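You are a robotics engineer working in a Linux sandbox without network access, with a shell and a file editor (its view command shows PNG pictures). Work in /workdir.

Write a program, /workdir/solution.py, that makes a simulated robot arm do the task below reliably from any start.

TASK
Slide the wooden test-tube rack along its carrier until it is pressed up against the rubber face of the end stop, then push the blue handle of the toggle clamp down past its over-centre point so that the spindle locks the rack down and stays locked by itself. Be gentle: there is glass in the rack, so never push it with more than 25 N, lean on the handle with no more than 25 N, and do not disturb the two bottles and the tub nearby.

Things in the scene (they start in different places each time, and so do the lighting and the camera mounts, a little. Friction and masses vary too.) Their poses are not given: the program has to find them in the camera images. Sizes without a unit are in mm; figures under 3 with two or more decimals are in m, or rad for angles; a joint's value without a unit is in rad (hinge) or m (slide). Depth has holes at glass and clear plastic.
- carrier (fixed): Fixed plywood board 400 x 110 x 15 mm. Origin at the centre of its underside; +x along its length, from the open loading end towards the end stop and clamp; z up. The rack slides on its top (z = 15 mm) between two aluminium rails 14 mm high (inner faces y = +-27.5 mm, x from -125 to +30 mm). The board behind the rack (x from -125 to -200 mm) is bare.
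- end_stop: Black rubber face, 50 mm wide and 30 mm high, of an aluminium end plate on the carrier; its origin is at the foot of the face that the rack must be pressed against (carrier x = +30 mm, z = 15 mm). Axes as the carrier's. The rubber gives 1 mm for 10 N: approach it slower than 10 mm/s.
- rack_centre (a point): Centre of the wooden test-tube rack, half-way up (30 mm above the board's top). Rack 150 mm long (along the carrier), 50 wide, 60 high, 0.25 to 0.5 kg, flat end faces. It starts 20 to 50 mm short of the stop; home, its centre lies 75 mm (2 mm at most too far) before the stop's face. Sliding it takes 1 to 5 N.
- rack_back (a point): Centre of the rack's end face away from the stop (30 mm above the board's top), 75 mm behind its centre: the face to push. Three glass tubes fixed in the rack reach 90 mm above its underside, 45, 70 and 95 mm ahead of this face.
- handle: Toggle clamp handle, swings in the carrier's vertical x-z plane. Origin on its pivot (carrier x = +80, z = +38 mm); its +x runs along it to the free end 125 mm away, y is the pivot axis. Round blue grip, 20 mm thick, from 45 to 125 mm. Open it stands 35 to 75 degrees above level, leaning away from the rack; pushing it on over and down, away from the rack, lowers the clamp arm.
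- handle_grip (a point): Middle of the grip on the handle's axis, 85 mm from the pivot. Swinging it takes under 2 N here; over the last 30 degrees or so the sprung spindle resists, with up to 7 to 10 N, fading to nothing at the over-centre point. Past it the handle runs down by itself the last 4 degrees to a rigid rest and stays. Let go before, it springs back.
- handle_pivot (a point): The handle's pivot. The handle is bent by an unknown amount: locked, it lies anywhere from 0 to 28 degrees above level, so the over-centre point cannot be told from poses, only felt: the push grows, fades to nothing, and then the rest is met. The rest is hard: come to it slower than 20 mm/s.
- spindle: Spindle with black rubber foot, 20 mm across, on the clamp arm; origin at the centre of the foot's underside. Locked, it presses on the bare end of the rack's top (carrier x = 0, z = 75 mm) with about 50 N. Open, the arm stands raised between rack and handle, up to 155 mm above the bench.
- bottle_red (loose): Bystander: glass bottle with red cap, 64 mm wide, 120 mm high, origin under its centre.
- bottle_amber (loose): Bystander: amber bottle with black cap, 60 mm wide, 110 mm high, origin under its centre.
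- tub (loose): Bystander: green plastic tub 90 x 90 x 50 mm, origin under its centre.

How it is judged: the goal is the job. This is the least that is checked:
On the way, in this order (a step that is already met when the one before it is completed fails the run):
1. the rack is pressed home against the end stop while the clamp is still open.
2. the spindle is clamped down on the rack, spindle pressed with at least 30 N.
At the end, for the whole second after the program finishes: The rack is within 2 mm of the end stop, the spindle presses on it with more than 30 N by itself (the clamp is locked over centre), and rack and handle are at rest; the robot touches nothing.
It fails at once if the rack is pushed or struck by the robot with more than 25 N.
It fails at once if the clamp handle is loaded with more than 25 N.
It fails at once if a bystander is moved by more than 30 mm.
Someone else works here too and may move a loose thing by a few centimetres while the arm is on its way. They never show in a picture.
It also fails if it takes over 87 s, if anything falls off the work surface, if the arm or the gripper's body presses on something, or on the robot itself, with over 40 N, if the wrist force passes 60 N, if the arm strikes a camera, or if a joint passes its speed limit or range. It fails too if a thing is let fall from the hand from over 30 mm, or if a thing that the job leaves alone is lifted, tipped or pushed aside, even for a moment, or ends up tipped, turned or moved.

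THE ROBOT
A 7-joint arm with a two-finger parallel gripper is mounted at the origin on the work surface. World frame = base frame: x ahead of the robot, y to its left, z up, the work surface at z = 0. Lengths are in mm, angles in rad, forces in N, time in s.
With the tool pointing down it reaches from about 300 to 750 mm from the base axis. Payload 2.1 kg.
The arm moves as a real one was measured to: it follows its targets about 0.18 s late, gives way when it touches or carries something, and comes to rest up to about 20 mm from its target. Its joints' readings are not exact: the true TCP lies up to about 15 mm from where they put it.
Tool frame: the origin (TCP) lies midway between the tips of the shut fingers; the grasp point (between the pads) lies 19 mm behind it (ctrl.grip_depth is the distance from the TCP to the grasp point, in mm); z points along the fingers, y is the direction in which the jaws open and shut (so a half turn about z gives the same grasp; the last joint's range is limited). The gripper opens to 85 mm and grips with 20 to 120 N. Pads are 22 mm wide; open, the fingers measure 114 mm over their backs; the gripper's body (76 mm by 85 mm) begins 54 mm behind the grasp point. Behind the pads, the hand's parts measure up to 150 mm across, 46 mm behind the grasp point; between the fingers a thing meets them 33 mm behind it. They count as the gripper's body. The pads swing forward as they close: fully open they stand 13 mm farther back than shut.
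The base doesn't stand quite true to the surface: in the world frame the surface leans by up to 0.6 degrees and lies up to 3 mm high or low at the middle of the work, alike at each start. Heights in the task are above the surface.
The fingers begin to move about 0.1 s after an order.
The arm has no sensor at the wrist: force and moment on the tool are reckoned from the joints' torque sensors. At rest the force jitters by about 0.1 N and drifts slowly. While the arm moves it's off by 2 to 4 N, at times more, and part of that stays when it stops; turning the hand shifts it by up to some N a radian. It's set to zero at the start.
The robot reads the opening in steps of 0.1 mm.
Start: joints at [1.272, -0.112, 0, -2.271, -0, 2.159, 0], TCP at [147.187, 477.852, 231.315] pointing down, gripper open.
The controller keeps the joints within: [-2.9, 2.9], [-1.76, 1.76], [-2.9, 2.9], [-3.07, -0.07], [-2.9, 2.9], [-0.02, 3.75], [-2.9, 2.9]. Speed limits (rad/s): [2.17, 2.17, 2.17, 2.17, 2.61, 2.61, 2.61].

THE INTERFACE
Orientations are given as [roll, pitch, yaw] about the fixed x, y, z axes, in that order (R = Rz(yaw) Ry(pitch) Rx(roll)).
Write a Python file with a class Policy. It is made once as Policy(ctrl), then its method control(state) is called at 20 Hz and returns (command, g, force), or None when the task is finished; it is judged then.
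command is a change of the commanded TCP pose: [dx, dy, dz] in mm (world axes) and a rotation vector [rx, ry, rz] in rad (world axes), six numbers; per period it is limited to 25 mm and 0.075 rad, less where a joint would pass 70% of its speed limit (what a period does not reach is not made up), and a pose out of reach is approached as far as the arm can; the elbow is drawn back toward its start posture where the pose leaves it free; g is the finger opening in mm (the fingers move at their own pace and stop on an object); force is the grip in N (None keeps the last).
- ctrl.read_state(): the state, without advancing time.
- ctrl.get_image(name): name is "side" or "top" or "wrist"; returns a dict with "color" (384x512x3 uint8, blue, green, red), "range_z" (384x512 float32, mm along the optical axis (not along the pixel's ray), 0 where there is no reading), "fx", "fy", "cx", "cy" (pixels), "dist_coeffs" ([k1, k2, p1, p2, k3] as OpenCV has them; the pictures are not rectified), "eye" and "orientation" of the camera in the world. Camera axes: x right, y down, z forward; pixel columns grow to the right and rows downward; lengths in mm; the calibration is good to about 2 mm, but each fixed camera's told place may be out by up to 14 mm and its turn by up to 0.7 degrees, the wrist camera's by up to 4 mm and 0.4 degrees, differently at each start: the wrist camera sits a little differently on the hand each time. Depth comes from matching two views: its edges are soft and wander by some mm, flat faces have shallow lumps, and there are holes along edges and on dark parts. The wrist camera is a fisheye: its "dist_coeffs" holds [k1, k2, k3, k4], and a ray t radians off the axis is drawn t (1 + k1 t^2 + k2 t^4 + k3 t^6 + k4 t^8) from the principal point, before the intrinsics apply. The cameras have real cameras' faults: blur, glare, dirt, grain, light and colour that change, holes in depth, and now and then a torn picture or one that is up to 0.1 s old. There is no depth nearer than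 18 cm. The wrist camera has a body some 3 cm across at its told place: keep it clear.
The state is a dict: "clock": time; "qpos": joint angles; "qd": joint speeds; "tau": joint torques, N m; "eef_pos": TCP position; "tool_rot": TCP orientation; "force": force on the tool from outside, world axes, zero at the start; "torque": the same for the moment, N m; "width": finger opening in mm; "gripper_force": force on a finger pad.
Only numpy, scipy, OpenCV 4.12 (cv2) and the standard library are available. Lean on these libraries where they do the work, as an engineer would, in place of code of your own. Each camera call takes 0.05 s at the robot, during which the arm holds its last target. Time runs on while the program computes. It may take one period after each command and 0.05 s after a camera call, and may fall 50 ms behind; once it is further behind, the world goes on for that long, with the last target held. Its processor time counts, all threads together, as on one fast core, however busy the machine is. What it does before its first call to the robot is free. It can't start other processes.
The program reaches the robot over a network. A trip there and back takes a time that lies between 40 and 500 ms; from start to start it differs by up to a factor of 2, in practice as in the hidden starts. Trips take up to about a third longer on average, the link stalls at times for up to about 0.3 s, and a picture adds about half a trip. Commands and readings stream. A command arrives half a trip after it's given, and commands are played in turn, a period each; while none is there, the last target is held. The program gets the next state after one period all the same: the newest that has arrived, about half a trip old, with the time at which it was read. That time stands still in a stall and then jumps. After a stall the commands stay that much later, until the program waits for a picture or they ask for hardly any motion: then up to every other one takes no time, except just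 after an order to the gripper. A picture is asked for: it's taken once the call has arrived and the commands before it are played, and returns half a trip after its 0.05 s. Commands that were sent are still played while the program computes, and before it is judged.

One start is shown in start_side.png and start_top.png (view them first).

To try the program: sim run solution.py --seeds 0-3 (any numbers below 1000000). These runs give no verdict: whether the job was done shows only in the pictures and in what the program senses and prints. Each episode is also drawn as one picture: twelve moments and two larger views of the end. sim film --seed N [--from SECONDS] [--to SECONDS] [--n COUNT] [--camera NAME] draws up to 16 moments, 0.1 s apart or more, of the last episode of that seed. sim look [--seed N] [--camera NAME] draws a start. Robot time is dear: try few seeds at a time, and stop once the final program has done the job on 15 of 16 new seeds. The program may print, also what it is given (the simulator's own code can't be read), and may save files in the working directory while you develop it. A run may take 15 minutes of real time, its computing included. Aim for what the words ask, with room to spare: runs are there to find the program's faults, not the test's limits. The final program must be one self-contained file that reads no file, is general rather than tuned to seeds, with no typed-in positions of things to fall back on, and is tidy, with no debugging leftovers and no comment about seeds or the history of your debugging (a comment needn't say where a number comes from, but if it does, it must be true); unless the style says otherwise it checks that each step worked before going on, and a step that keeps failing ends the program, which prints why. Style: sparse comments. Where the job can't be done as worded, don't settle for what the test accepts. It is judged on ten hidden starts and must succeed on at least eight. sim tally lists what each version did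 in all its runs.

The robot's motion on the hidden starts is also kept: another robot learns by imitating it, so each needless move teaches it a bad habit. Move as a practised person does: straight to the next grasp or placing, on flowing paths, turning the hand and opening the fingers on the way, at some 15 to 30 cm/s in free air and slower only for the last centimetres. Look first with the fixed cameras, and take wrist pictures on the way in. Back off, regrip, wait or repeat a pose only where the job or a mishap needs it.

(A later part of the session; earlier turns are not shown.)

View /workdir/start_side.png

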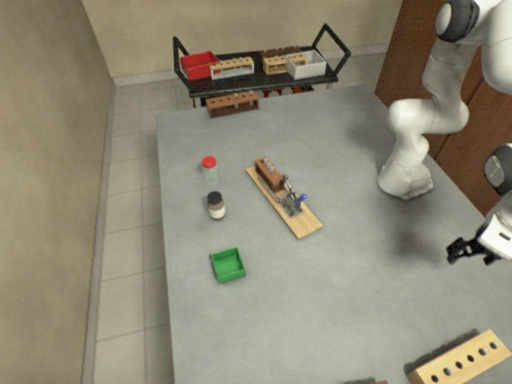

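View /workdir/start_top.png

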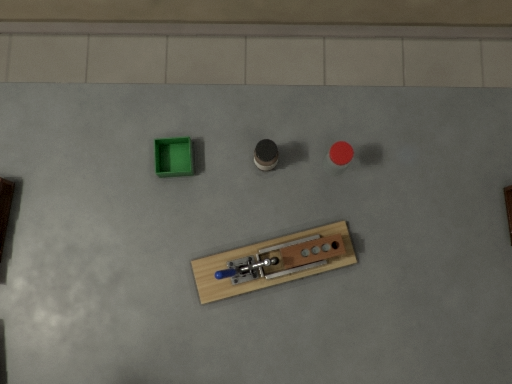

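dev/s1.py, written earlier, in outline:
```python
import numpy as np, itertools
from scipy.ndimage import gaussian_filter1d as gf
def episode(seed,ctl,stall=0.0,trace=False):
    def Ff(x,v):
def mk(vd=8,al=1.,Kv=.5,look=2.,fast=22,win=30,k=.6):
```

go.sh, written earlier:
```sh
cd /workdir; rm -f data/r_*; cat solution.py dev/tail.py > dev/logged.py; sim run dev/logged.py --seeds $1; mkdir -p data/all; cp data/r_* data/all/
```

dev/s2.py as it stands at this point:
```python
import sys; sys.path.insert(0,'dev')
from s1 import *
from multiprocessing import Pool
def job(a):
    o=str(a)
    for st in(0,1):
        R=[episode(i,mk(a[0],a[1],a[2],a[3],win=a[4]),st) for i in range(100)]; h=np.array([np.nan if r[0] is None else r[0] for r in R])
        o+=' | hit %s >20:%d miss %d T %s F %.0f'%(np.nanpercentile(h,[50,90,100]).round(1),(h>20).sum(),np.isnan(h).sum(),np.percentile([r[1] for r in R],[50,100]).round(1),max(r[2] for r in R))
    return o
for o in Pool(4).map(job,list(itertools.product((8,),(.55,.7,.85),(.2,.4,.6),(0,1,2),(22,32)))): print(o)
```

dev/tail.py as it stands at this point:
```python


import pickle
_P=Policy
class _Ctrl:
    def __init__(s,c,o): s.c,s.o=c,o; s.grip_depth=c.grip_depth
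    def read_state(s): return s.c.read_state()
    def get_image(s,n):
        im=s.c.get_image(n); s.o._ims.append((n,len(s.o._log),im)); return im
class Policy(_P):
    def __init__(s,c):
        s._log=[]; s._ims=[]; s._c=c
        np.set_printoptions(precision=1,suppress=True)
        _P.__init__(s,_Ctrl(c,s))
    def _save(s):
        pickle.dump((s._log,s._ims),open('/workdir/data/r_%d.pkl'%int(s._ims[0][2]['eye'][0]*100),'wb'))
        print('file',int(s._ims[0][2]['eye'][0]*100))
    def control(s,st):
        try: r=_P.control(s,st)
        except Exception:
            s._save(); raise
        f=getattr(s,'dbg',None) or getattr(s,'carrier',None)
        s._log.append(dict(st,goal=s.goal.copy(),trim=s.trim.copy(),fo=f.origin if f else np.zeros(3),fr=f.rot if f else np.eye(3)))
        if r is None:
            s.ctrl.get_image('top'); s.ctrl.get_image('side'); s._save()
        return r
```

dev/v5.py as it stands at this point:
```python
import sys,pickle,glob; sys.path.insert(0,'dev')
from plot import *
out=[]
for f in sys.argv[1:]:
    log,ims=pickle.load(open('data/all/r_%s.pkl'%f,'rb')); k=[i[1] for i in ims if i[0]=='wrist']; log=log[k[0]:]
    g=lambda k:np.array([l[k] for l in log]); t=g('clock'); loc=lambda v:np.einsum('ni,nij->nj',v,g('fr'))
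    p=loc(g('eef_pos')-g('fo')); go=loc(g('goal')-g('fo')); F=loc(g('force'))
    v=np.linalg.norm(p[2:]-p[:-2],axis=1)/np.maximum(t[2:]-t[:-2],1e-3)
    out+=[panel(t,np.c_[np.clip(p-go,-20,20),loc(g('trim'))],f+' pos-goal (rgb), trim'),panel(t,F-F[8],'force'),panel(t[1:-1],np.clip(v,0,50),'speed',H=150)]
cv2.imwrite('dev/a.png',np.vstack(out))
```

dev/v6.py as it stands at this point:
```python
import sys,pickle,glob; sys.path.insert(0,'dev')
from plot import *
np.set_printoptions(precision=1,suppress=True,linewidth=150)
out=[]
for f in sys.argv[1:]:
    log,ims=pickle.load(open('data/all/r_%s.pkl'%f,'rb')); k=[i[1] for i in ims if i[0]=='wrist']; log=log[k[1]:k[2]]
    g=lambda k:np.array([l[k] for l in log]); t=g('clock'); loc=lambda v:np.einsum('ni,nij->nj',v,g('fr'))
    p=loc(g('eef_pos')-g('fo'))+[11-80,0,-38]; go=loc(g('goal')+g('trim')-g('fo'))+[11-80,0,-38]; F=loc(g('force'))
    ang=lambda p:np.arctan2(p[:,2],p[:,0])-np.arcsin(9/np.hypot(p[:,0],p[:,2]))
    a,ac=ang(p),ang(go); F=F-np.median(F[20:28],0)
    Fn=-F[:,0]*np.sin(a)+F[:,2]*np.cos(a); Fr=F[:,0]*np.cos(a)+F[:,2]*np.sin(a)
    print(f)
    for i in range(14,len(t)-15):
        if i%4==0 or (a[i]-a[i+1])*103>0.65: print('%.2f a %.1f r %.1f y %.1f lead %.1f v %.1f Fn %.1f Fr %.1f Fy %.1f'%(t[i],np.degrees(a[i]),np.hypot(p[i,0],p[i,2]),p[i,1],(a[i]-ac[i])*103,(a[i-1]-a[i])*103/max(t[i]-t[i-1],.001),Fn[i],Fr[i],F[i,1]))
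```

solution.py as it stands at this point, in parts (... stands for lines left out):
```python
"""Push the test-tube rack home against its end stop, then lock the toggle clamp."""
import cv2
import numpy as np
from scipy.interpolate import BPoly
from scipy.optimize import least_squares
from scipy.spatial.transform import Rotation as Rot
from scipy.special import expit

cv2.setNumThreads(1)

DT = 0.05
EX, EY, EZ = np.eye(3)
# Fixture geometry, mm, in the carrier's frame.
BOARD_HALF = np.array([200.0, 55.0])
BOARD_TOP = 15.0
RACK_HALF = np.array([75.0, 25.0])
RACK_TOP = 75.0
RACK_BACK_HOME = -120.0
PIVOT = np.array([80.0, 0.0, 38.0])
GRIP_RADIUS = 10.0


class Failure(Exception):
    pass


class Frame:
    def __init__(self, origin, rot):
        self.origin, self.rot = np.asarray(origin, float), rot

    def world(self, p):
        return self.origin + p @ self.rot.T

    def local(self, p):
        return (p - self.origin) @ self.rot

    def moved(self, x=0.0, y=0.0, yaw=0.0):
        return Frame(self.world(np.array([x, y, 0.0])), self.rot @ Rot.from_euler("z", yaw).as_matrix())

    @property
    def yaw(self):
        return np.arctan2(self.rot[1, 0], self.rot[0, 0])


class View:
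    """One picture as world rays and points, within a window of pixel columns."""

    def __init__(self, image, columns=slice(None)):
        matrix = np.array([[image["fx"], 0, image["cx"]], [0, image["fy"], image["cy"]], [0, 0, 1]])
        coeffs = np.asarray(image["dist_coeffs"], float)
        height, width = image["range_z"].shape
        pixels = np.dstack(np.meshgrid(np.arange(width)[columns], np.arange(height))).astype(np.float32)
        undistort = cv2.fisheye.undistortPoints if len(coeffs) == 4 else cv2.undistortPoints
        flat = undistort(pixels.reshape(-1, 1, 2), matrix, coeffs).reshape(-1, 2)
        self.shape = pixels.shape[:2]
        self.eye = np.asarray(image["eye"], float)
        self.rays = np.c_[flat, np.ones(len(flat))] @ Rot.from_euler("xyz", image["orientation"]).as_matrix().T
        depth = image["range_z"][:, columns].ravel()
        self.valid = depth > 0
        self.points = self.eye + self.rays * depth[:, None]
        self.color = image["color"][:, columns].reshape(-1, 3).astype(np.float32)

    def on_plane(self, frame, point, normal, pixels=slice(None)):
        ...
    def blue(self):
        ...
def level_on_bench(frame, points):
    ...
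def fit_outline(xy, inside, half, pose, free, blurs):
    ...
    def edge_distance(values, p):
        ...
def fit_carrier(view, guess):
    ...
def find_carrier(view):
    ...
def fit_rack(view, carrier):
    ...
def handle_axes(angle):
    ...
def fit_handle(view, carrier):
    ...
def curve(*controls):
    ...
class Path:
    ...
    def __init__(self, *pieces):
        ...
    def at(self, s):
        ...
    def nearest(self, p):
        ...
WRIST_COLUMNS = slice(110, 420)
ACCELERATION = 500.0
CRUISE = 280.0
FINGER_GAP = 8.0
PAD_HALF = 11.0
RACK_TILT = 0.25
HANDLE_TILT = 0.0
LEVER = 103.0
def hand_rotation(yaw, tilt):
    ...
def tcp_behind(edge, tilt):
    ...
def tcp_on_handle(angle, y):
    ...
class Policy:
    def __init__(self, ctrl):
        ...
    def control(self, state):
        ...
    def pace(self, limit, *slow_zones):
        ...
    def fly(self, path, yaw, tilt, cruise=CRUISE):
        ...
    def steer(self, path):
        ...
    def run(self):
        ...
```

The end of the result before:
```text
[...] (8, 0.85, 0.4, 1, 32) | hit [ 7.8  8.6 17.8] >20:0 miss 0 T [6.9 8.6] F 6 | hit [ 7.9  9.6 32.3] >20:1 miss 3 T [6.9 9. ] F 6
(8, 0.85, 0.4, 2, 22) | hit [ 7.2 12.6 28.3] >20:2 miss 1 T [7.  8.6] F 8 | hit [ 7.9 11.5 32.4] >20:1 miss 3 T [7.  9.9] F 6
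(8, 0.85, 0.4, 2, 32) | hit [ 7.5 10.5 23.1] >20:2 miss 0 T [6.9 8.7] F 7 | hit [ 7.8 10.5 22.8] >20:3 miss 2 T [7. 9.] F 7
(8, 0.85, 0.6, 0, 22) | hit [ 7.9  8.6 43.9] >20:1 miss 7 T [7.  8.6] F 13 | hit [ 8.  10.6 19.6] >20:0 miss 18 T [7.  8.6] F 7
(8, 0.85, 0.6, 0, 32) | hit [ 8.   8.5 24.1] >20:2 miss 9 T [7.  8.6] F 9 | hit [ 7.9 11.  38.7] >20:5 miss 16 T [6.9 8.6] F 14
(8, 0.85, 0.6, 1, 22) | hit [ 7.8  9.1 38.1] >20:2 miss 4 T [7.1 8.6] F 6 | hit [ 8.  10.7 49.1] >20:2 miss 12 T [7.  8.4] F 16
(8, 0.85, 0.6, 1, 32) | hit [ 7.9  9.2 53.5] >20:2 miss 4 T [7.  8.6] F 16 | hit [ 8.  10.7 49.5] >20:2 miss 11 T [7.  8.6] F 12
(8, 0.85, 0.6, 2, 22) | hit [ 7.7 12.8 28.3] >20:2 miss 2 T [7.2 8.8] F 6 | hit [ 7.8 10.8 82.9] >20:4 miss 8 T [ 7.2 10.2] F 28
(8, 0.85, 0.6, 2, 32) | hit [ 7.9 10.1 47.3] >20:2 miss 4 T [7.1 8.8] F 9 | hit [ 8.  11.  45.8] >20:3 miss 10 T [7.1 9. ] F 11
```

```bash
cd /workdir; cat > dev/mk.py <<'E'
src=open('dev/percept.py').read()
src=''.join(l for l in src.splitlines(True) if 'DBG' not in l)
src=src.replace('''GRIP_RADIUS = 10.0
''','''GRIP_RADIUS = 10.0

# Hand.
PAD_HALF = 11.0
OPEN_SETBACK = 13.0
FINGER_GAP = 8.0  # the slot between the fingertips centres them on the round grip
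RACK_TILT = 0.25
PUSH_HEIGHT = 39.0  # below the stop's top edge, so that the rack cannot tip
LEVER = 106.0
WRIST_COLUMNS = slice(110, 420)

# Motion, mm and s.
ACCELERATION = 500.0
CRUISE = 280.0
APPROACH = 150.0
TOUCH = 25.0
CREEP = 8.0

# Forces, N.
ARM_STIFFNESS = 0.6  # N/mm
SEATING_FORCE = 9.0
REST_FORCE = 4.5
SPINDLE_FELT = 4.0
FORCE_LIMIT = 18.0

TRIES = 3
''')
src=src.replace('''    def __init__(self, image, columns=slice(None)):''','''    def __init__(self, image, columns=slice(None), eye_shift=(0.0, 0.0, 0.0)):''')
src=src.replace('''        self.eye = np.asarray(image["eye"], float)
        self.rays = np.c_[flat, np.ones(len(flat))] @ Rot.from_euler("xyz", image["orientation"]).as_matrix().T
''','''        self.rot = Rot.from_euler("xyz", image["orientation"]).as_matrix()
        self.eye = image["eye"] + self.rot @ eye_shift
        self.rays = np.c_[flat, np.ones(len(flat))] @ self.rot.T
''')
src+='''

def fit_camera_shift(view, state):
    """The shift, in camera axes, that lines the wrist camera up with the open fingertips (holes in its depth)."""
    tool = Frame(state["eef_pos"], Rot.from_euler("xyz", state["tool_rot"]).as_matrix())
    holes = cv2.morphologyEx((~view.valid).reshape(view.shape).astype(np.uint8), cv2.MORPH_OPEN, np.ones((3, 3)))
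    p = view.on_plane(tool, -OPEN_SETBACK * EZ, EZ, holes.ravel() > 0)[:, :2]
    errors = []
    for side in (-1, 1):
        q = p - [-PAD_HALF, side * (state["width"] / 2 + 4)]
        q = q[np.all(abs(q) < 12, axis=1)]
        if len(q) < 30:
            raise Failure("the fingertips are not in the wrist picture")
        edge = np.percentile(q[:, 0], 2)
        errors.append([edge, q[q[:, 0] < edge + 3, 1].mean()])
    if abs(errors[0][0] - errors[1][0]) > 3 or np.linalg.norm(np.mean(errors, axis=0)) > 9:
        raise Failure("the fingertips are unclear in the wrist picture")
    return -view.rot.T @ tool.rot[:, :2] @ np.mean(errors, axis=0)


def curve(*controls):
    return BPoly(np.array(controls, float)[:, None, :], [0, 1])(np.linspace(0, 1, 80))


class Path:
    """Pieces of polyline in a frame, addressed in the world by distance along them."""

    def __init__(self, frame, *pieces):
        self.points = frame.world(np.vstack(pieces))
        self.marks = np.r_[0, np.cumsum(np.linalg.norm(np.diff(self.points, axis=0), axis=1))]
        self.ends = self.marks[np.cumsum([len(p) for p in pieces]) - 1]
        self.length = self.marks[-1]
        self.fine_marks = np.arange(0, self.length + 0.1, 0.1)
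        self.fine = self.at(self.fine_marks).T

    def at(self, s):
        return np.array([np.interp(s, self.marks, c) for c in self.points.T])

    def nearest(self, p):
        return self.fine_marks[np.argmin(np.sum((self.fine - p) ** 2, axis=1))]


def hand_rotation(yaw, tilt):
    """Jaws across the carrier, camera ahead, fingertips leading by the tilt."""
    return Rot.from_euler("ZY", [yaw, np.pi - tilt])


def tcp_on_rack(x):
    return np.array([x, 0, PUSH_HEIGHT]) - PAD_HALF * handle_axes(RACK_TILT)[0]


def tcp_on_handle(angle, y=0.0):
    along, out = handle_axes(angle)
    sink = np.sqrt(GRIP_RADIUS ** 2 - (FINGER_GAP / 2) ** 2)
    return PIVOT + y * EY + LEVER * along + sink * out - PAD_HALF * EX


class Stroke:
    """The record of one push: time, travel and resisting force."""

    def __init__(self):
        self.time, self.travel, self.force = np.empty((3, 0))

    def add(self, time, travel, force):
        if len(self.time) == 0 or time > self.time[-1]:
            self.time = np.append(self.time, time)
            self.travel = np.append(self.travel, travel)
            self.force = np.append(self.force, force)

    def speed(self):
        return (self.travel[-1] - self.travel[-3]) / (self.time[-1] - self.time[-3])

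    def blocked(self, rise, give):
        """Whether the force has lately risen by so much over so little travel."""
        if len(self.time) < 10 or np.ptp(self.travel[-8:]) > give / 2:
            return False
        level = np.median(self.force[-3:])
        here = self.force[self.travel > self.travel.max() - give]
        return self.travel[-1] > self.travel.max() - give and level - np.mean(np.sort(here)[:3]) > rise

    def faded(self):
        """Whether the force has peaked and then fallen away."""
        smooth = median_filter(self.force, 5, mode="nearest")
        return len(smooth) > 0 and np.max(np.maximum.accumulate(smooth) - smooth) > SPINDLE_FELT


def handle_rate(stroke):
    """Speed of the target along the handle's arc.

    The arm is a soft spring: as the spindle's resistance fades it would leap onto the rest,
    so the target is drawn back at the rate at which the resistance falls.
    """
    loaded = np.flatnonzero(median_filter(stroke.force, 5, mode="nearest") > SPINDLE_FELT)
    if len(loaded) == 0:
        return TOUCH
    travel, force = stroke.travel[loaded[0]:] - stroke.travel[-1], stroke.force[loaded[0]:]
    if np.ptp(travel) < 10:
        return 0.8 * TOUCH
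    recent = travel > -25
    _, slope, level = np.polyfit(travel[recent], force[recent], 2)
    if slope > 0 and not stroke.faded():
        return min(0.8 * TOUCH, CREEP + 25 * slope)
    speed = stroke.speed()
    slope = np.clip(slope, -1.1, 0) if level > 1.0 else 0.0
    return CREEP + 0.7 * slope / ARM_STIFFNESS * max(speed, CREEP / 2) + 0.3 * (CREEP - speed)


class Policy:
    def __init__(self, ctrl):
        self.ctrl = ctrl
        self.state = ctrl.read_state()
        self.sent = np.array(self.state["eef_pos"], float)
        self.sent_rot = Rot.from_euler("xyz", self.state["tool_rot"])
        self.goal, self.trim, self.speed = self.sent.copy(), np.zeros(3), 0.0
        self.yaw, self.tilt = self.state["tool_rot"][2] + np.pi, 0.0
        self.eye_shift = np.zeros(3)
        self.carrier = None
        self.job = self.run()

    def control(self, state):
        self.state = state
        try:
            next(self.job)
        except StopIteration:
            return None
        except Failure as failure:
            print("Giving up:", failure)
            return None
        step = self.goal + self.trim - self.sent
        step *= 24.0 / max(24.0, np.linalg.norm(step))
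        turn = (hand_rotation(self.yaw, self.tilt) * self.sent_rot.inv()).as_rotvec()
        turn *= 0.07 / max(0.07, np.linalg.norm(turn))
        self.sent = self.sent + step
        self.sent_rot = Rot.from_rotvec(turn) * self.sent_rot
        return np.r_[step, turn], FINGER_GAP, 40.0

    def run(self):
        try:
            self.eye_shift = self.look("wrist", lambda view: fit_camera_shift(view, self.state))
        except Failure as failure:
            print("Using the wrist camera's told place:", failure)
        back, angle = self.look("top", self.survey)
        hover = np.array([back - 55, 0, 135])
        yaw = self.facing(self.carrier.world(hover))
        yield from self.fly(curve(self.here(), [back - 20, 0, 260], hover), yaw=yaw, tilt=RACK_TILT)
        yield from self.seat_rack(angle)
        yield from self.lock_clamp()
        print("The rack is home and the clamp is locked.")

    def look(self, camera, measure):
        for attempt in range(TRIES + 1):
            image = self.ctrl.get_image(camera)
            try:
                return measure(View(image, WRIST_COLUMNS, self.eye_shift) if camera == "wrist" else View(image))
            except Failure:
                if attempt == TRIES:
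                    raise

    def survey(self, view):
        carrier = find_carrier(view)
        # The bench's known level is better than the overhead camera's measure of it.
        self.carrier = Frame(carrier.origin * [1, 1, 0], Rot.from_euler("z", carrier.yaw).as_matrix())
        return fit_rack(view, carrier), fit_handle(view, carrier)[0]

    def look_close(self, fit):
        """Locate the carrier afresh from the wrist, which cancels the arm's own error here, then measure a part."""
        def measure(view):
            self.carrier = fit_carrier(view, self.carrier)
            return fit(view, self.carrier)
        return self.look("wrist", measure)

    def facing(self, target):
        """The hand's yaw along the carrier, reached by the turn that keeps the last joint nearest mid-range."""
        q = self.state["qpos"]
        unturned = q[6] + np.arctan2(target[1], target[0]) - q[0]
        last_joint = (unturned + self.yaw - self.carrier.yaw + np.pi) % (2 * np.pi) - np.pi
        return self.yaw + unturned - last_joint

    def here(self):
        return self.carrier.local(self.goal)

    def pace(self, limit, *slow_zones):
        """Distance for this period, braking in time for each (distance ahead, speed there)."""
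        for ahead, speed in slow_zones:
            limit = min(limit, np.sqrt(speed ** 2 + 1.5 * ACCELERATION * max(ahead - self.speed * DT, 0)))
        self.speed = min(limit, self.speed + ACCELERATION * DT)
        return self.speed * DT

    def fly(self, *pieces, yaw=None, tilt=0.0):
        path = Path(self.carrier, *pieces)
        start = np.array([self.yaw, self.tilt])
        turn = np.array([self.yaw if yaw is None else yaw, tilt]) - start
        trim, s, self.speed = self.trim, 0.0, 0.0
        while s < path.length:
            s = min(path.length, s + self.pace(CRUISE, (path.length - s, TOUCH)))
            self.goal = path.at(s)
            self.yaw, self.tilt = start + turn * s / path.length
            self.trim = trim * (1 - s / path.length)
            yield
        self.speed = 0.0

    def steer(self, path, reached):
        """Integrate away the arm's sideways error from the path."""
        self.trim = np.clip(self.trim + 1.8 * DT * (path.at(reached) - self.state["eef_pos"]), -15, 15)

    def push(self, path, ready, touch, steer_until, advance, finished):
        """Follow a path into contact; returns the stroke and whether it ended as wanted.

        The force reading is zeroed on the last free stretch, since it shifts with the arm's pose and motion.
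        """
        stroke, free, s = Stroke(), [self.state["force"]], 0.0
        deadline = self.state["clock"] + 22
        while s < path.length and self.state["clock"] < deadline:
            reached = path.nearest(self.state["eef_pos"])
            zero = np.median(free[-7:], axis=0)
            force = self.state["force"] - zero
            if np.linalg.norm(force) > FORCE_LIMIT or (reached > touch and
                                                       np.linalg.norm(path.at(reached) - self.state["eef_pos"]) > 18):
                break
            if reached > touch - 4:
                ahead = path.at(reached + 1) - path.at(reached - 1)
                stroke.add(self.state["clock"], reached, -force @ ahead / np.linalg.norm(ahead))
                if finished(stroke):
                    return stroke, True
            elif np.linalg.norm(force) < 6:
                free.append(self.state["force"])
            if 10 < reached < steer_until:
                self.steer(path, reached)
            s += self.pace(APPROACH, (ready - s, TOUCH)) if s < ready else advance(s, stroke)
            self.goal = path.at(s)
            yield
        return stroke, False

    def seat_rack(self, handle_angle):
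        for _ in range(TRIES):
            back = self.look_close(fit_rack)
            behind = tcp_on_rack(back - 26)
            path = Path(self.carrier, curve(self.here(), behind + 40 * EZ, behind, tcp_on_rack(back - 14)),
                        [tcp_on_rack(back)], [tcp_on_rack(RACK_BACK_HOME)], [tcp_on_rack(RACK_BACK_HOME + 50)])
            ready, touch, home = path.ends[:3]
            stroke, stopped = yield from self.push(
                path, ready, touch, home - 5, lambda s, _: self.pace(TOUCH, (home - 6 - s, CREEP)),
                lambda stroke: stroke.blocked(SEATING_FORCE, 2.5))
            seated = stopped and abs(stroke.travel[-1] - home) < 8
            print("rack", back, stopped, stroke.travel[-1] - home, stroke.force[-1])  # DEV

            # Straight back until the spring in the arm is spent, so as not to lift the rack.
            clear = path.at(max(ready, path.nearest(self.state["eef_pos"]) - 6))
            clear = self.carrier.local(clear)
            back_off = [self.here(), clear]
            x = clear[0]
            if seated:
                hover = self.over_handle(handle_angle)
                yield from self.fly(back_off, curve(clear, clear - 35 * EX, [x - 20, 0, 200], [-40, 0, 210], hover))
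                return
            print("The rack did not reach the stop.")
            yield from self.fly(back_off, curve(clear, clear - 30 * EX, [x - 35, 0, 135]), tilt=RACK_TILT)
        raise Failure("the rack could not be pushed home")

    @staticmethod
    def over_handle(angle):
        return np.array([max(tcp_on_handle(angle)[0] - 25, 70), 0, 200])

    def lock_clamp(self):
        for _ in range(TRIES):
            angle, y = self.look_close(fit_handle)
            first, last = angle + 14 / LEVER, -0.4
            start = tcp_on_handle(first, y)
            lead_in = start + 25 * handle_axes(min(first, 0.6))[1]
            arc = [tcp_on_handle(a, y) for a in np.linspace(first, last, 200)]
            path = Path(self.carrier, curve(self.here(), lead_in, start), arc)
            ready = path.ends[0]
            stroke, rested = yield from self.push(
                path, ready, ready + 14, ready + 14, lambda _, stroke: self.pace(handle_rate(stroke)),
                lambda stroke: stroke.blocked(REST_FORCE, 1.5))
            rest = np.interp(path.nearest(self.state["eef_pos"]), path.ends, [first, last])

            tip = tcp_on_handle(rest, y)
            lift = tip + 35 * handle_axes(rest)[1]
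            yield from self.fly(curve(self.here(), lift, [min(lift[0], tip[0] - 30), y, tip[2] + 85]))
            print("handle", np.degrees(angle), y, rested, stroke.faded(), np.degrees(rest), stroke.force.max())  # DEV
            angle, y = self.look_close(fit_handle)
            print("after", np.degrees(angle), self.eye_shift)  # DEV
            if rested and stroke.faded() and angle < rest + np.radians(9):
                return
            print("The handle did not lock.")
            hover = self.over_handle(angle)
            yield from self.fly(curve(self.here(), [self.here()[0], 0, hover[2]], hover))
        raise Failure("the clamp could not be locked")
'''
src=src.replace('from scipy.optimize','from scipy.ndimage import median_filter\nfrom scipy.optimize')
open('solution.py','w').write(src)
E
python3 dev/mk.py; cat > dev/s3.py <<'E'
import sys; sys.path[:0]=['dev','.']
from s1 import *
import solution as S
from multiprocessing import Pool
def ctl(c):
    st=S.Stroke()
    while True:
        s,F,t=yield c
        st.add(t,round(s,1),F)
        if st.blocked(S.REST_FORCE,1.5):
            if not st.faded(): print('nofade')
            return
        if F>18: print('cap'); return
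        c+=S.handle_rate(st)*.05
def job(a): return episode(a[0],ctl,a[1])
for st in(0,1):
    R=Pool(4).map(job,[(i,st) for i in range(300)]); h=np.array([np.nan if r[0] is None else r[0] for r in R])
    print('hit %s >20:%d miss %d T %s F %.0f'%(np.nanpercentile(h,[50,90,100]).round(1),(h>20).sum(),np.isnan(h).sum(),np.percentile([r[1] for r in R],[50,100]).round(1),max(r[2] for r in R)))
E
OMP_NUM_THREADS=1 python3 dev/s3.py
cat > dev/t3.py <<'E'
import sys,pickle,glob; sys.path.insert(0,'.')
from solution import *
np.set_printoptions(precision=1,suppress=True)
for f in sorted(glob.glob('data/cap*')):
    d=pickle.load(open(f,'rb')); v=View(d['top']); c=find_carrier(v); p=c.local(v.points)[v.valid]; q=p[(abs(p[:,1])<30)&(p[:,0]>-60)&(p[:,0]<85)&(p[:,2]>115)]
    print(fit_camera_shift(View(d['wrist'],WRIST_COLUMNS),d['state']),np.degrees(fit_handle(v,c)[0]).round(),q.min(0),q.max(0))
E
python3 dev/t3.py
```

```text
hit [ 8.2  9.8 13.5] >20:0 miss 0 T [6.8 8.4] F 7
hit [ 8.6 11.8 45.9] >20:8 miss 0 T [6.9 8.3] F 15
[-0.5 -2.8 -0.8] 57.0 [ -4.3  -6.2 115.4] [ 30.3   3.4 141.6]
[-1.3 -4.5 -1.3] 54.0 [  2.7  -7.8 115.1] [ 52.9   2.8 148.2]
[ 2.6 -3.9 -1.1] 43.0 [ -1.   -6.7 115.2] [ 46.6   5.3 144.1]
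[-0.4 -4.7 -1.4] 44.0 [ -3.6  -9.3 115.1] [ 40.2   3.1 144.6]
[-0.3  0.1  0. ] 62.0 [  1.8  -9.3 115.2] [ 49.3   3.1 141.6]
[-0.5  0.6  0.2] 45.0 [  2.4  -7.  115. ] [ 46.8   3.3 144.3]
```

```bash
cd /workdir; cat > dev/sum.py <<'E'
import sys,pickle,glob; sys.path.insert(0,'.')
from solution import *
for f in sorted(glob.glob('data/r_*')):
    log,ims=pickle.load(open(f,'rb')); k=[i[1] for i in ims if i[0]=='wrist' and i[1]>0]
    tops=[i[2] for i in ims if i[0]=='top']; c=find_carrier(View(tops[0]))
    try: gap='%.1f'%(RACK_BACK_HOME-fit_rack(View(tops[-1]),c))
    except Failure as e: gap=str(e)
    o=f[7:-4]+' pics %d final gap '%len(ims)+gap
    for name,L in(('rack',log[k[0]:k[1]]),('handle',log[k[-2]:k[-1]])):
        g=lambda k:np.array([l[k] for l in L]); t,i=np.unique(g('clock'),return_index=True); p=np.einsum('ni,nij->nj',g('eef_pos')-g('fo'),g('fr'))[i]
        s=np.where(p[:,2]<50,p[:,0],-999) if name=='rack' else -106*np.arctan2(p[:,2]-38,p[:,0]-69)
        e=np.argmax(s>s.max()-1.5); b=np.argmax(s>s.max()-(4 if name=='rack' else 5)); v=(s[2:]-s[:-2])/(t[2:]-t[:-2])
        o+=' | %s v %.1f y %.1f z %.1f'%(name,v[b-1:e+1].max(),p[e,1],p[e,2])
        if name=='handle': o+=' ymax %.1f'%abs(p[max(e-150,25):e,1]).max()
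    print(o)
E
bash dev/go.sh 0-3; python3 dev/sum.py
```

```text
seed 0: ran (26.02 s)
  peaks (forces smoothed over 0.04 s; joint_speed as a share of its limit): {'wrist_N': 11.02, 'joint_speed': 0.31}
  printed:
    rack -145.99681949090728 True 3.383731849052964 8.77577055950763
    handle 54.840171055821685 0.06601602540206475 True True 7.255331532524003 9.226790874843761
    after 9.630810529184465 [-1.8 -4.3 -1.3]
    The rack is home and the clamp is locked.
    file 13224
seed 1: ran (26.55 s, 0.05 s of it while the program computed)
  peaks (forces smoothed over 0.04 s; joint_speed as a share of its limit): {'wrist_N': 11.37, 'joint_speed': 0.29}
  printed:
    rack -160.49477082875043 True 3.021339101594833 11.86320640217075
    handle 44.24429158046319 0.7303342319436306 True True 0.8040342999247968 12.615917441071211
    after 1.888394667300742 [ 2.7 -4.  -1.2]
    The rack is home and the clamp is locked.
    file 13224
seed 2: ran (26.06 s)
  peaks (forces smoothed over 0.04 s; joint_speed as a share of its limit): {'wrist_N': 10.74, 'joint_speed': 0.32}
  printed:
    rack -151.98528629651207 True 3.148343781462529 10.046246794595996
    handle 43.880410370846235 -0.8558091754857462 True True 1.8969405907886705 11.24579472078064
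    after 3.8085166166141873 [-0.5 -4.7 -1.4]
    The rack is home and the clamp is locked.
    file 13223
seed 3: ran (26.25 s, 0.05 s of it while the program computed)
  peaks (forces smoothed over 0.04 s; joint_speed as a share of its limit): {'wrist_N': 11.64, 'joint_speed': 0.33}
  printed:
    rack -168.85587602527843 True 3.5136480586186565 10.86529067002166
    handle 57.924100937213105 -0.7723688898013803 True True 16.65306595333586 10.3768198231575
    after 19.184734478024822 [-0.4 -2.4 -0.7]
    The rack is home and the clamp is locked.
    file 13224
seed 0 drawn, picture: /workdir/pics/film_14_0.png
seed 1 drawn, picture: /workdir/pics/film_14_1.png
seed 2 drawn, picture: /workdir/pics/film_14_2.png
seed 3 drawn, picture: /workdir/pics/film_14_3.png
4 run
13223 pics 7 final gap -0.8 | rack v 8.3 y 0.5 z 37.3 | handle v 17.4 y -4.1 z 51.3 ymax 4.6
13224 pics 7 final gap 0.9 | rack v 8.3 y 0.5 z 37.5 | handle v 18.6 y 3.3 z 49.1 ymax 3.7
```

```bash
cd /workdir; sed -i "s/s._ims\[0\]\[2\]\['eye'\]\[0\]/[i for i in s._ims if i[0]=='top'][0][2]['eye'][0]/g" dev/tail.py; sed -i "s/if i\[0\]=='wrist'\]/if i[0]=='wrist' and i[1]>0]/" dev/v5.py dev/v6.py; python3 dev/v5.py 13223 13224
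```

View /workdir/dev/a.png

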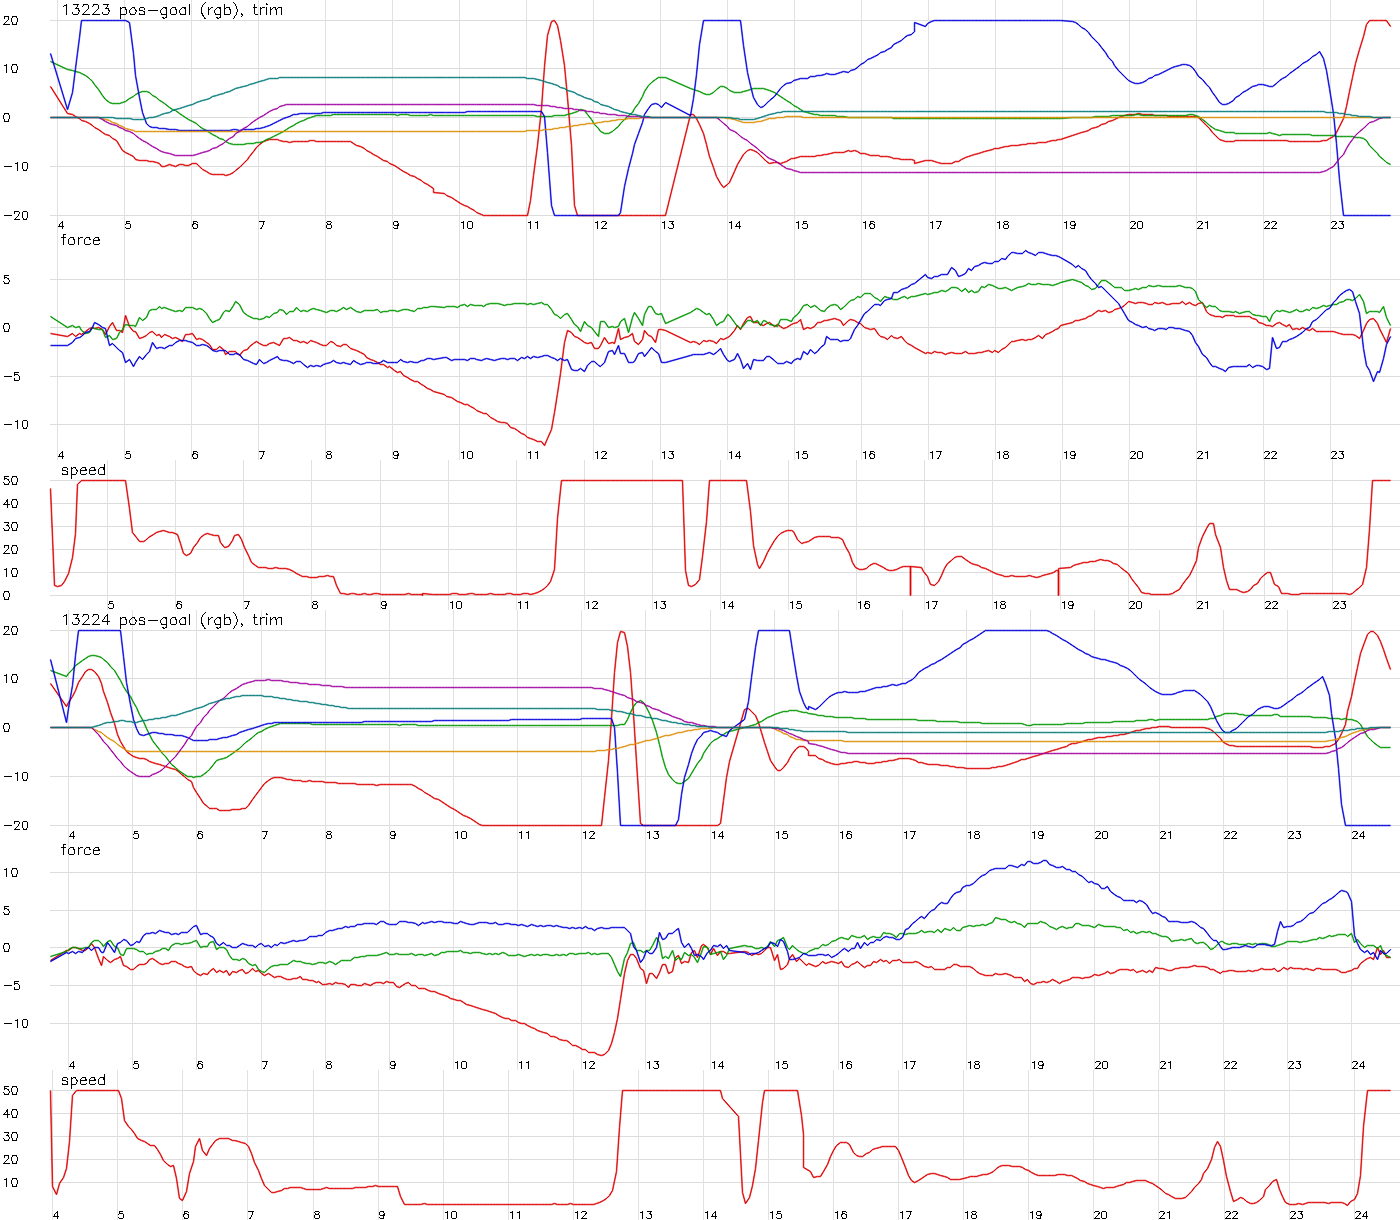

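```bash
cd /workdir; sed -i 's/if i%4==0 or (a\[i\]-a\[i+1\])\*103>0.65:/if (i%2==0 and a[i]<a.min()+.17) or i%10==0:/' dev/v6.py; python3 dev/v6.py 13223 13224
```

```text
13223
14.39 a 52.3 r 105.9 y 5.1 lead 7.1 v 50.9 Fn -0.1 Fr 0.2 Fy 0.1
14.88 a 47.5 r 105.8 y 2.6 lead 10.3 v 22.4 Fn 0.2 Fr -0.3 Fy 0.4
15.39 a 40.9 r 106.6 y -0.4 lead 10.4 v 23.6 Fn 0.9 Fr 0.9 Fy 1.3
15.89 a 34.4 r 106.6 y -0.8 lead 10.6 v 19.1 Fn 2.4 Fr 2.1 Fy 2.5
16.39 a 31.0 r 106.8 y -0.9 lead 14.7 v 12.1 Fn 6.2 Fr 1.8 Fy 2.6
16.79 a 28.5 r 106.9 y -1.0 lead 19.9 v 0.0 Fn 8.1 Fr 1.6 Fy 2.7
17.40 a 25.4 r 107.2 y -1.1 lead 22.6 v 13.8 Fn 9.7 Fr 1.2 Fy 3.7
17.90 a 21.5 r 107.5 y -1.1 lead 20.2 v 11.3 Fn 10.3 Fr 1.1 Fy 4.0
18.40 a 19.2 r 107.7 y -1.1 lead 19.7 v 7.7 Fn 11.0 Fr 2.1 Fy 3.8
18.89 a 17.0 r 107.7 y -1.1 lead 19.5 v 9.1 Fn 10.5 Fr 2.6 Fy 4.0
19.39 a 13.8 r 108.1 y -0.8 lead 15.8 v 13.4 Fn 8.3 Fr 2.9 Fy 3.8
19.69 a 11.4 r 108.3 y -0.6 lead 10.8 v 14.0 Fn 6.5 Fr 2.5 Fy 4.2
19.78 a 10.7 r 108.4 y -0.5 lead 9.1 v 13.5 Fn 5.9 Fr 2.7 Fy 3.7
19.88 a 10.0 r 108.4 y -0.4 lead 7.5 v 12.2 Fn 5.0 Fr 2.6 Fy 3.7
19.99 a 9.4 r 108.5 y -0.4 lead 6.1 v 9.7 Fn 3.7 Fr 3.0 Fy 3.4
20.09 a 9.0 r 108.6 y -0.3 lead 5.5 v 6.0 Fn 3.3 Fr 2.6 Fy 3.6
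20.19 a 8.9 r 108.6 y -0.3 lead 5.7 v 1.7 Fn 3.0 Fr 2.6 Fy 3.7
20.29 a 8.9 r 108.6 y -0.4 lead 6.4 v -0.2 Fn 2.9 Fr 2.5 Fy 3.9
20.38 a 8.9 r 108.6 y -0.4 lead 7.0 v 0.2 Fn 2.6 Fr 2.6 Fy 3.8
20.50 a 8.9 r 108.6 y -0.4 lead 7.7 v 0.3 Fn 2.9 Fr 2.6 Fy 3.8
20.59 a 8.9 r 108.6 y -0.4 lead 8.3 v 0.2 Fn 3.0 Fr 2.5 Fy 3.8
20.69 a 8.8 r 108.6 y -0.4 lead 8.9 v 0.8 Fn 2.9 Fr 2.6 Fy 3.8
20.79 a 8.7 r 108.6 y -0.4 lead 9.2 v 3.4 Fn 2.8 Fr 2.7 Fy 3.8
20.89 a 8.4 r 108.6 y -0.3 lead 9.0 v 7.1 Fn 2.6 Fr 2.6 Fy 3.7
20.99 a 7.8 r 108.2 y -0.4 lead 7.8 v 11.6 Fn 1.6 Fr 2.1 Fy 3.2
21.09 a 7.0 r 106.9 y -1.2 lead 6.4 v 15.3 Fn 0.3 Fr 2.3 Fy 2.0
21.19 a 5.9 r 105.1 y -2.4 lead 5.0 v 20.7 Fn -0.3 Fr 0.9 Fy 1.8
21.28 a 4.7 r 103.3 y -3.3 lead 3.2 v 23.8 Fn -0.7 Fr 0.7 Fy 1.8
21.39 a 3.6 r 102.1 y -3.8 lead 1.8 v 14.2 Fn -1.0 Fr 0.6 Fy 1.2
21.48 a 3.3 r 101.9 y -3.9 lead 2.0 v 3.6 Fn -0.8 Fr 0.8 Fy 1.3
21.59 a 3.4 r 102.1 y -4.1 lead 3.0 v -1.2 Fn -0.7 Fr 0.7 Fy 1.2
21.69 a 3.4 r 102.3 y -4.1 lead 4.1 v 0.0 Fn -0.7 Fr 0.7 Fy 1.1
21.79 a 3.3 r 102.4 y -4.1 lead 5.0 v 1.4 Fn -0.5 Fr 0.7 Fy 1.2
21.89 a 3.1 r 102.4 y -4.1 lead 5.5 v 4.7 Fn -0.6 Fr 0.4 Fy 0.8
21.98 a 2.7 r 102.3 y -4.1 lead 5.7 v 8.1 Fn -0.6 Fr 0.0 Fy 0.7
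22.09 a 2.1 r 102.3 y -4.0 lead 5.3 v 11.0 Fn -0.8 Fr -0.2 Fy 0.2
22.20 a 2.0 r 102.3 y -4.4 lead 5.8 v -2.5 Fn 1.2 Fr 0.1 Fy 1.3
22.28 a 1.9 r 102.3 y -4.4 lead 6.8 v 0.9 Fn 1.9 Fr -0.0 Fy 1.3
22.39 a 1.9 r 102.3 y -4.4 lead 7.8 v 0.1 Fn 2.1 Fr -0.0 Fy 1.2
22.50 a 1.9 r 102.3 y -4.4 lead 8.7 v 0.3 Fn 2.5 Fr -0.4 Fy 1.4
22.59 a 1.9 r 102.3 y -4.4 lead 9.7 v 0.5 Fn 2.9 Fr -0.3 Fy 1.3
22.69 a 1.9 r 102.3 y -4.4 lead 10.6 v 0.6 Fn 3.4 Fr -0.6 Fy 1.3
22.79 a 1.8 r 102.3 y -4.5 lead 11.6 v 0.4 Fn 4.3 Fr -0.7 Fy 1.6
22.90 a 1.8 r 102.3 y -4.5 lead 10.8 v 0.5 Fn 5.0 Fr -0.6 Fy 1.8
22.99 a 1.8 r 102.3 y -4.6 lead 4.8 v 0.5 Fn 5.4 Fr -0.6 Fy 1.9
23.09 a 1.8 r 102.2 y -4.7 lead -6.0 v 0.4 Fn 6.3 Fr -0.7 Fy 2.0
13224
15.50 a 51.4 r 107.1 y 3.7 lead 4.0 v 35.8 Fn 0.3 Fr -0.1 Fy -0.7
16.00 a 47.2 r 106.9 y 2.8 lead 8.9 v 21.9 Fn 0.1 Fr 0.1 Fy 1.3
16.50 a 40.6 r 106.3 y 2.4 lead 9.6 v 21.7 Fn 1.4 Fr 0.9 Fy 1.5
16.99 a 34.0 r 106.5 y 2.5 lead 10.2 v 24.4 Fn 1.8 Fr 1.5 Fy 2.0
17.50 a 30.3 r 106.6 y 2.1 lead 14.6 v 13.1 Fn 5.6 Fr 2.4 Fy 2.1
18.00 a 27.0 r 106.8 y 1.8 lead 18.7 v 10.9 Fn 8.4 Fr 3.8 Fy 2.9
18.50 a 23.5 r 106.9 y 1.6 lead 22.4 v 14.6 Fn 11.1 Fr 3.3 Fy 4.0
19.00 a 19.1 r 107.0 y 1.2 lead 21.4 v 14.4 Fn 12.6 Fr 1.6 Fy 3.4
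19.50 a 15.6 r 107.3 y 1.4 lead 18.6 v 12.5 Fn 12.0 Fr 0.9 Fy 2.9
20.00 a 12.6 r 107.5 y 1.7 lead 14.8 v 8.0 Fn 9.6 Fr 0.6 Fy 2.8
20.50 a 10.5 r 107.7 y 2.0 lead 12.5 v 9.1 Fn 7.3 Fr 0.5 Fy 2.4
20.60 a 9.9 r 107.8 y 2.1 lead 11.5 v 9.7 Fn 7.2 Fr 0.4 Fy 2.3
20.70 a 9.4 r 107.8 y 2.1 lead 10.3 v 10.0 Fn 7.3 Fr 0.1 Fy 2.1
20.80 a 8.8 r 107.9 y 2.2 lead 9.2 v 10.3 Fn 6.8 Fr -0.2 Fy 2.1
20.90 a 8.3 r 107.8 y 2.3 lead 8.1 v 9.4 Fn 5.7 Fr -0.4 Fy 1.9
21.00 a 7.8 r 107.8 y 2.3 lead 7.4 v 7.6 Fn 5.4 Fr 0.0 Fy 1.7
21.10 a 7.5 r 107.8 y 2.4 lead 7.2 v 5.4 Fn 5.1 Fr -0.2 Fy 1.5
21.20 a 7.2 r 107.7 y 2.4 lead 7.3 v 3.9 Fn 4.6 Fr -0.3 Fy 0.9
21.29 a 7.1 r 107.7 y 2.4 lead 7.7 v 2.5 Fn 4.5 Fr -0.1 Fy 1.1
21.40 a 6.9 r 107.7 y 2.4 lead 8.0 v 2.9 Fn 4.4 Fr 0.0 Fy 1.1
21.50 a 6.7 r 107.6 y 2.4 lead 8.2 v 4.9 Fn 4.5 Fr 0.1 Fy 1.3
21.60 a 6.3 r 107.5 y 2.4 lead 7.8 v 8.1 Fn 4.1 Fr -0.0 Fy 0.7
21.69 a 5.8 r 107.3 y 2.4 lead 6.9 v 11.8 Fn 3.6 Fr 0.0 Fy 0.8
21.80 a 4.9 r 106.6 y 2.5 lead 4.9 v 16.2 Fn 2.4 Fr -0.5 Fy -0.2
21.90 a 3.7 r 105.1 y 2.9 lead 2.3 v 21.4 Fn 2.0 Fr -0.9 Fy 0.4
21.99 a 2.8 r 103.5 y 3.4 lead 0.3 v 17.8 Fn 0.8 Fr -1.1 Fy 0.9
22.10 a 2.1 r 102.7 y 3.7 lead -0.1 v 7.5 Fn 0.9 Fr -0.9 Fy 0.5
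22.20 a 2.1 r 102.6 y 3.6 lead 0.9 v -1.2 Fn 1.1 Fr -1.1 Fy 0.6
22.30 a 2.2 r 102.7 y 3.3 lead 2.1 v -1.6 Fn 1.2 Fr -1.0 Fy 0.5
22.40 a 2.2 r 102.8 y 3.3 lead 3.2 v 0.1 Fn 1.1 Fr -0.9 Fy 0.7
22.50 a 2.2 r 102.9 y 3.3 lead 4.2 v 0.5 Fn 1.2 Fr -0.9 Fy 0.6
22.60 a 2.1 r 103.0 y 3.3 lead 5.0 v 2.8 Fn 1.4 Fr -0.7 Fy 0.6
22.70 a 1.8 r 103.0 y 3.3 lead 5.2 v 7.7 Fn 1.3 Fr -0.8 Fy 0.5
22.80 a 1.2 r 102.9 y 3.3 lead 4.9 v 10.9 Fn 1.5 Fr -0.6 Fy 0.3
22.90 a 0.8 r 102.9 y 3.1 lead 5.0 v 1.7 Fn 4.5 Fr -0.9 Fy 0.5
23.00 a 0.9 r 102.9 y 3.0 lead 6.0 v -0.2 Fn 3.9 Fr -0.8 Fy 0.9
23.09 a 0.9 r 102.9 y 3.0 lead 7.0 v -0.3 Fn 4.0 Fr -0.6 Fy 0.9
23.20 a 0.8 r 102.9 y 3.0 lead 7.9 v 0.5 Fn 4.5 Fr -0.5 Fy 0.8
23.30 a 0.8 r 102.9 y 2.9 lead 8.9 v 0.6 Fn 5.1 Fr -0.6 Fy 0.9
23.40 a 0.8 r 102.9 y 2.8 lead 9.8 v 0.5 Fn 5.6 Fr -0.9 Fy 1.1
23.50 a 0.7 r 102.9 y 2.8 lead 10.8 v 0.5 Fn 6.5 Fr -0.6 Fy 1.4
23.60 a 0.7 r 102.9 y 2.7 lead 10.0 v 0.8 Fn 7.0 Fr -0.7 Fy 1.4
23.69 a 0.7 r 102.9 y 2.6 lead 3.7 v 0.4 Fn 7.5 Fr -0.8 Fy 1.5
23.80 a 0.7 r 102.9 y 2.5 lead -7.6 v 0.8 Fn 8.3 Fr -0.8 Fy 1.8
```

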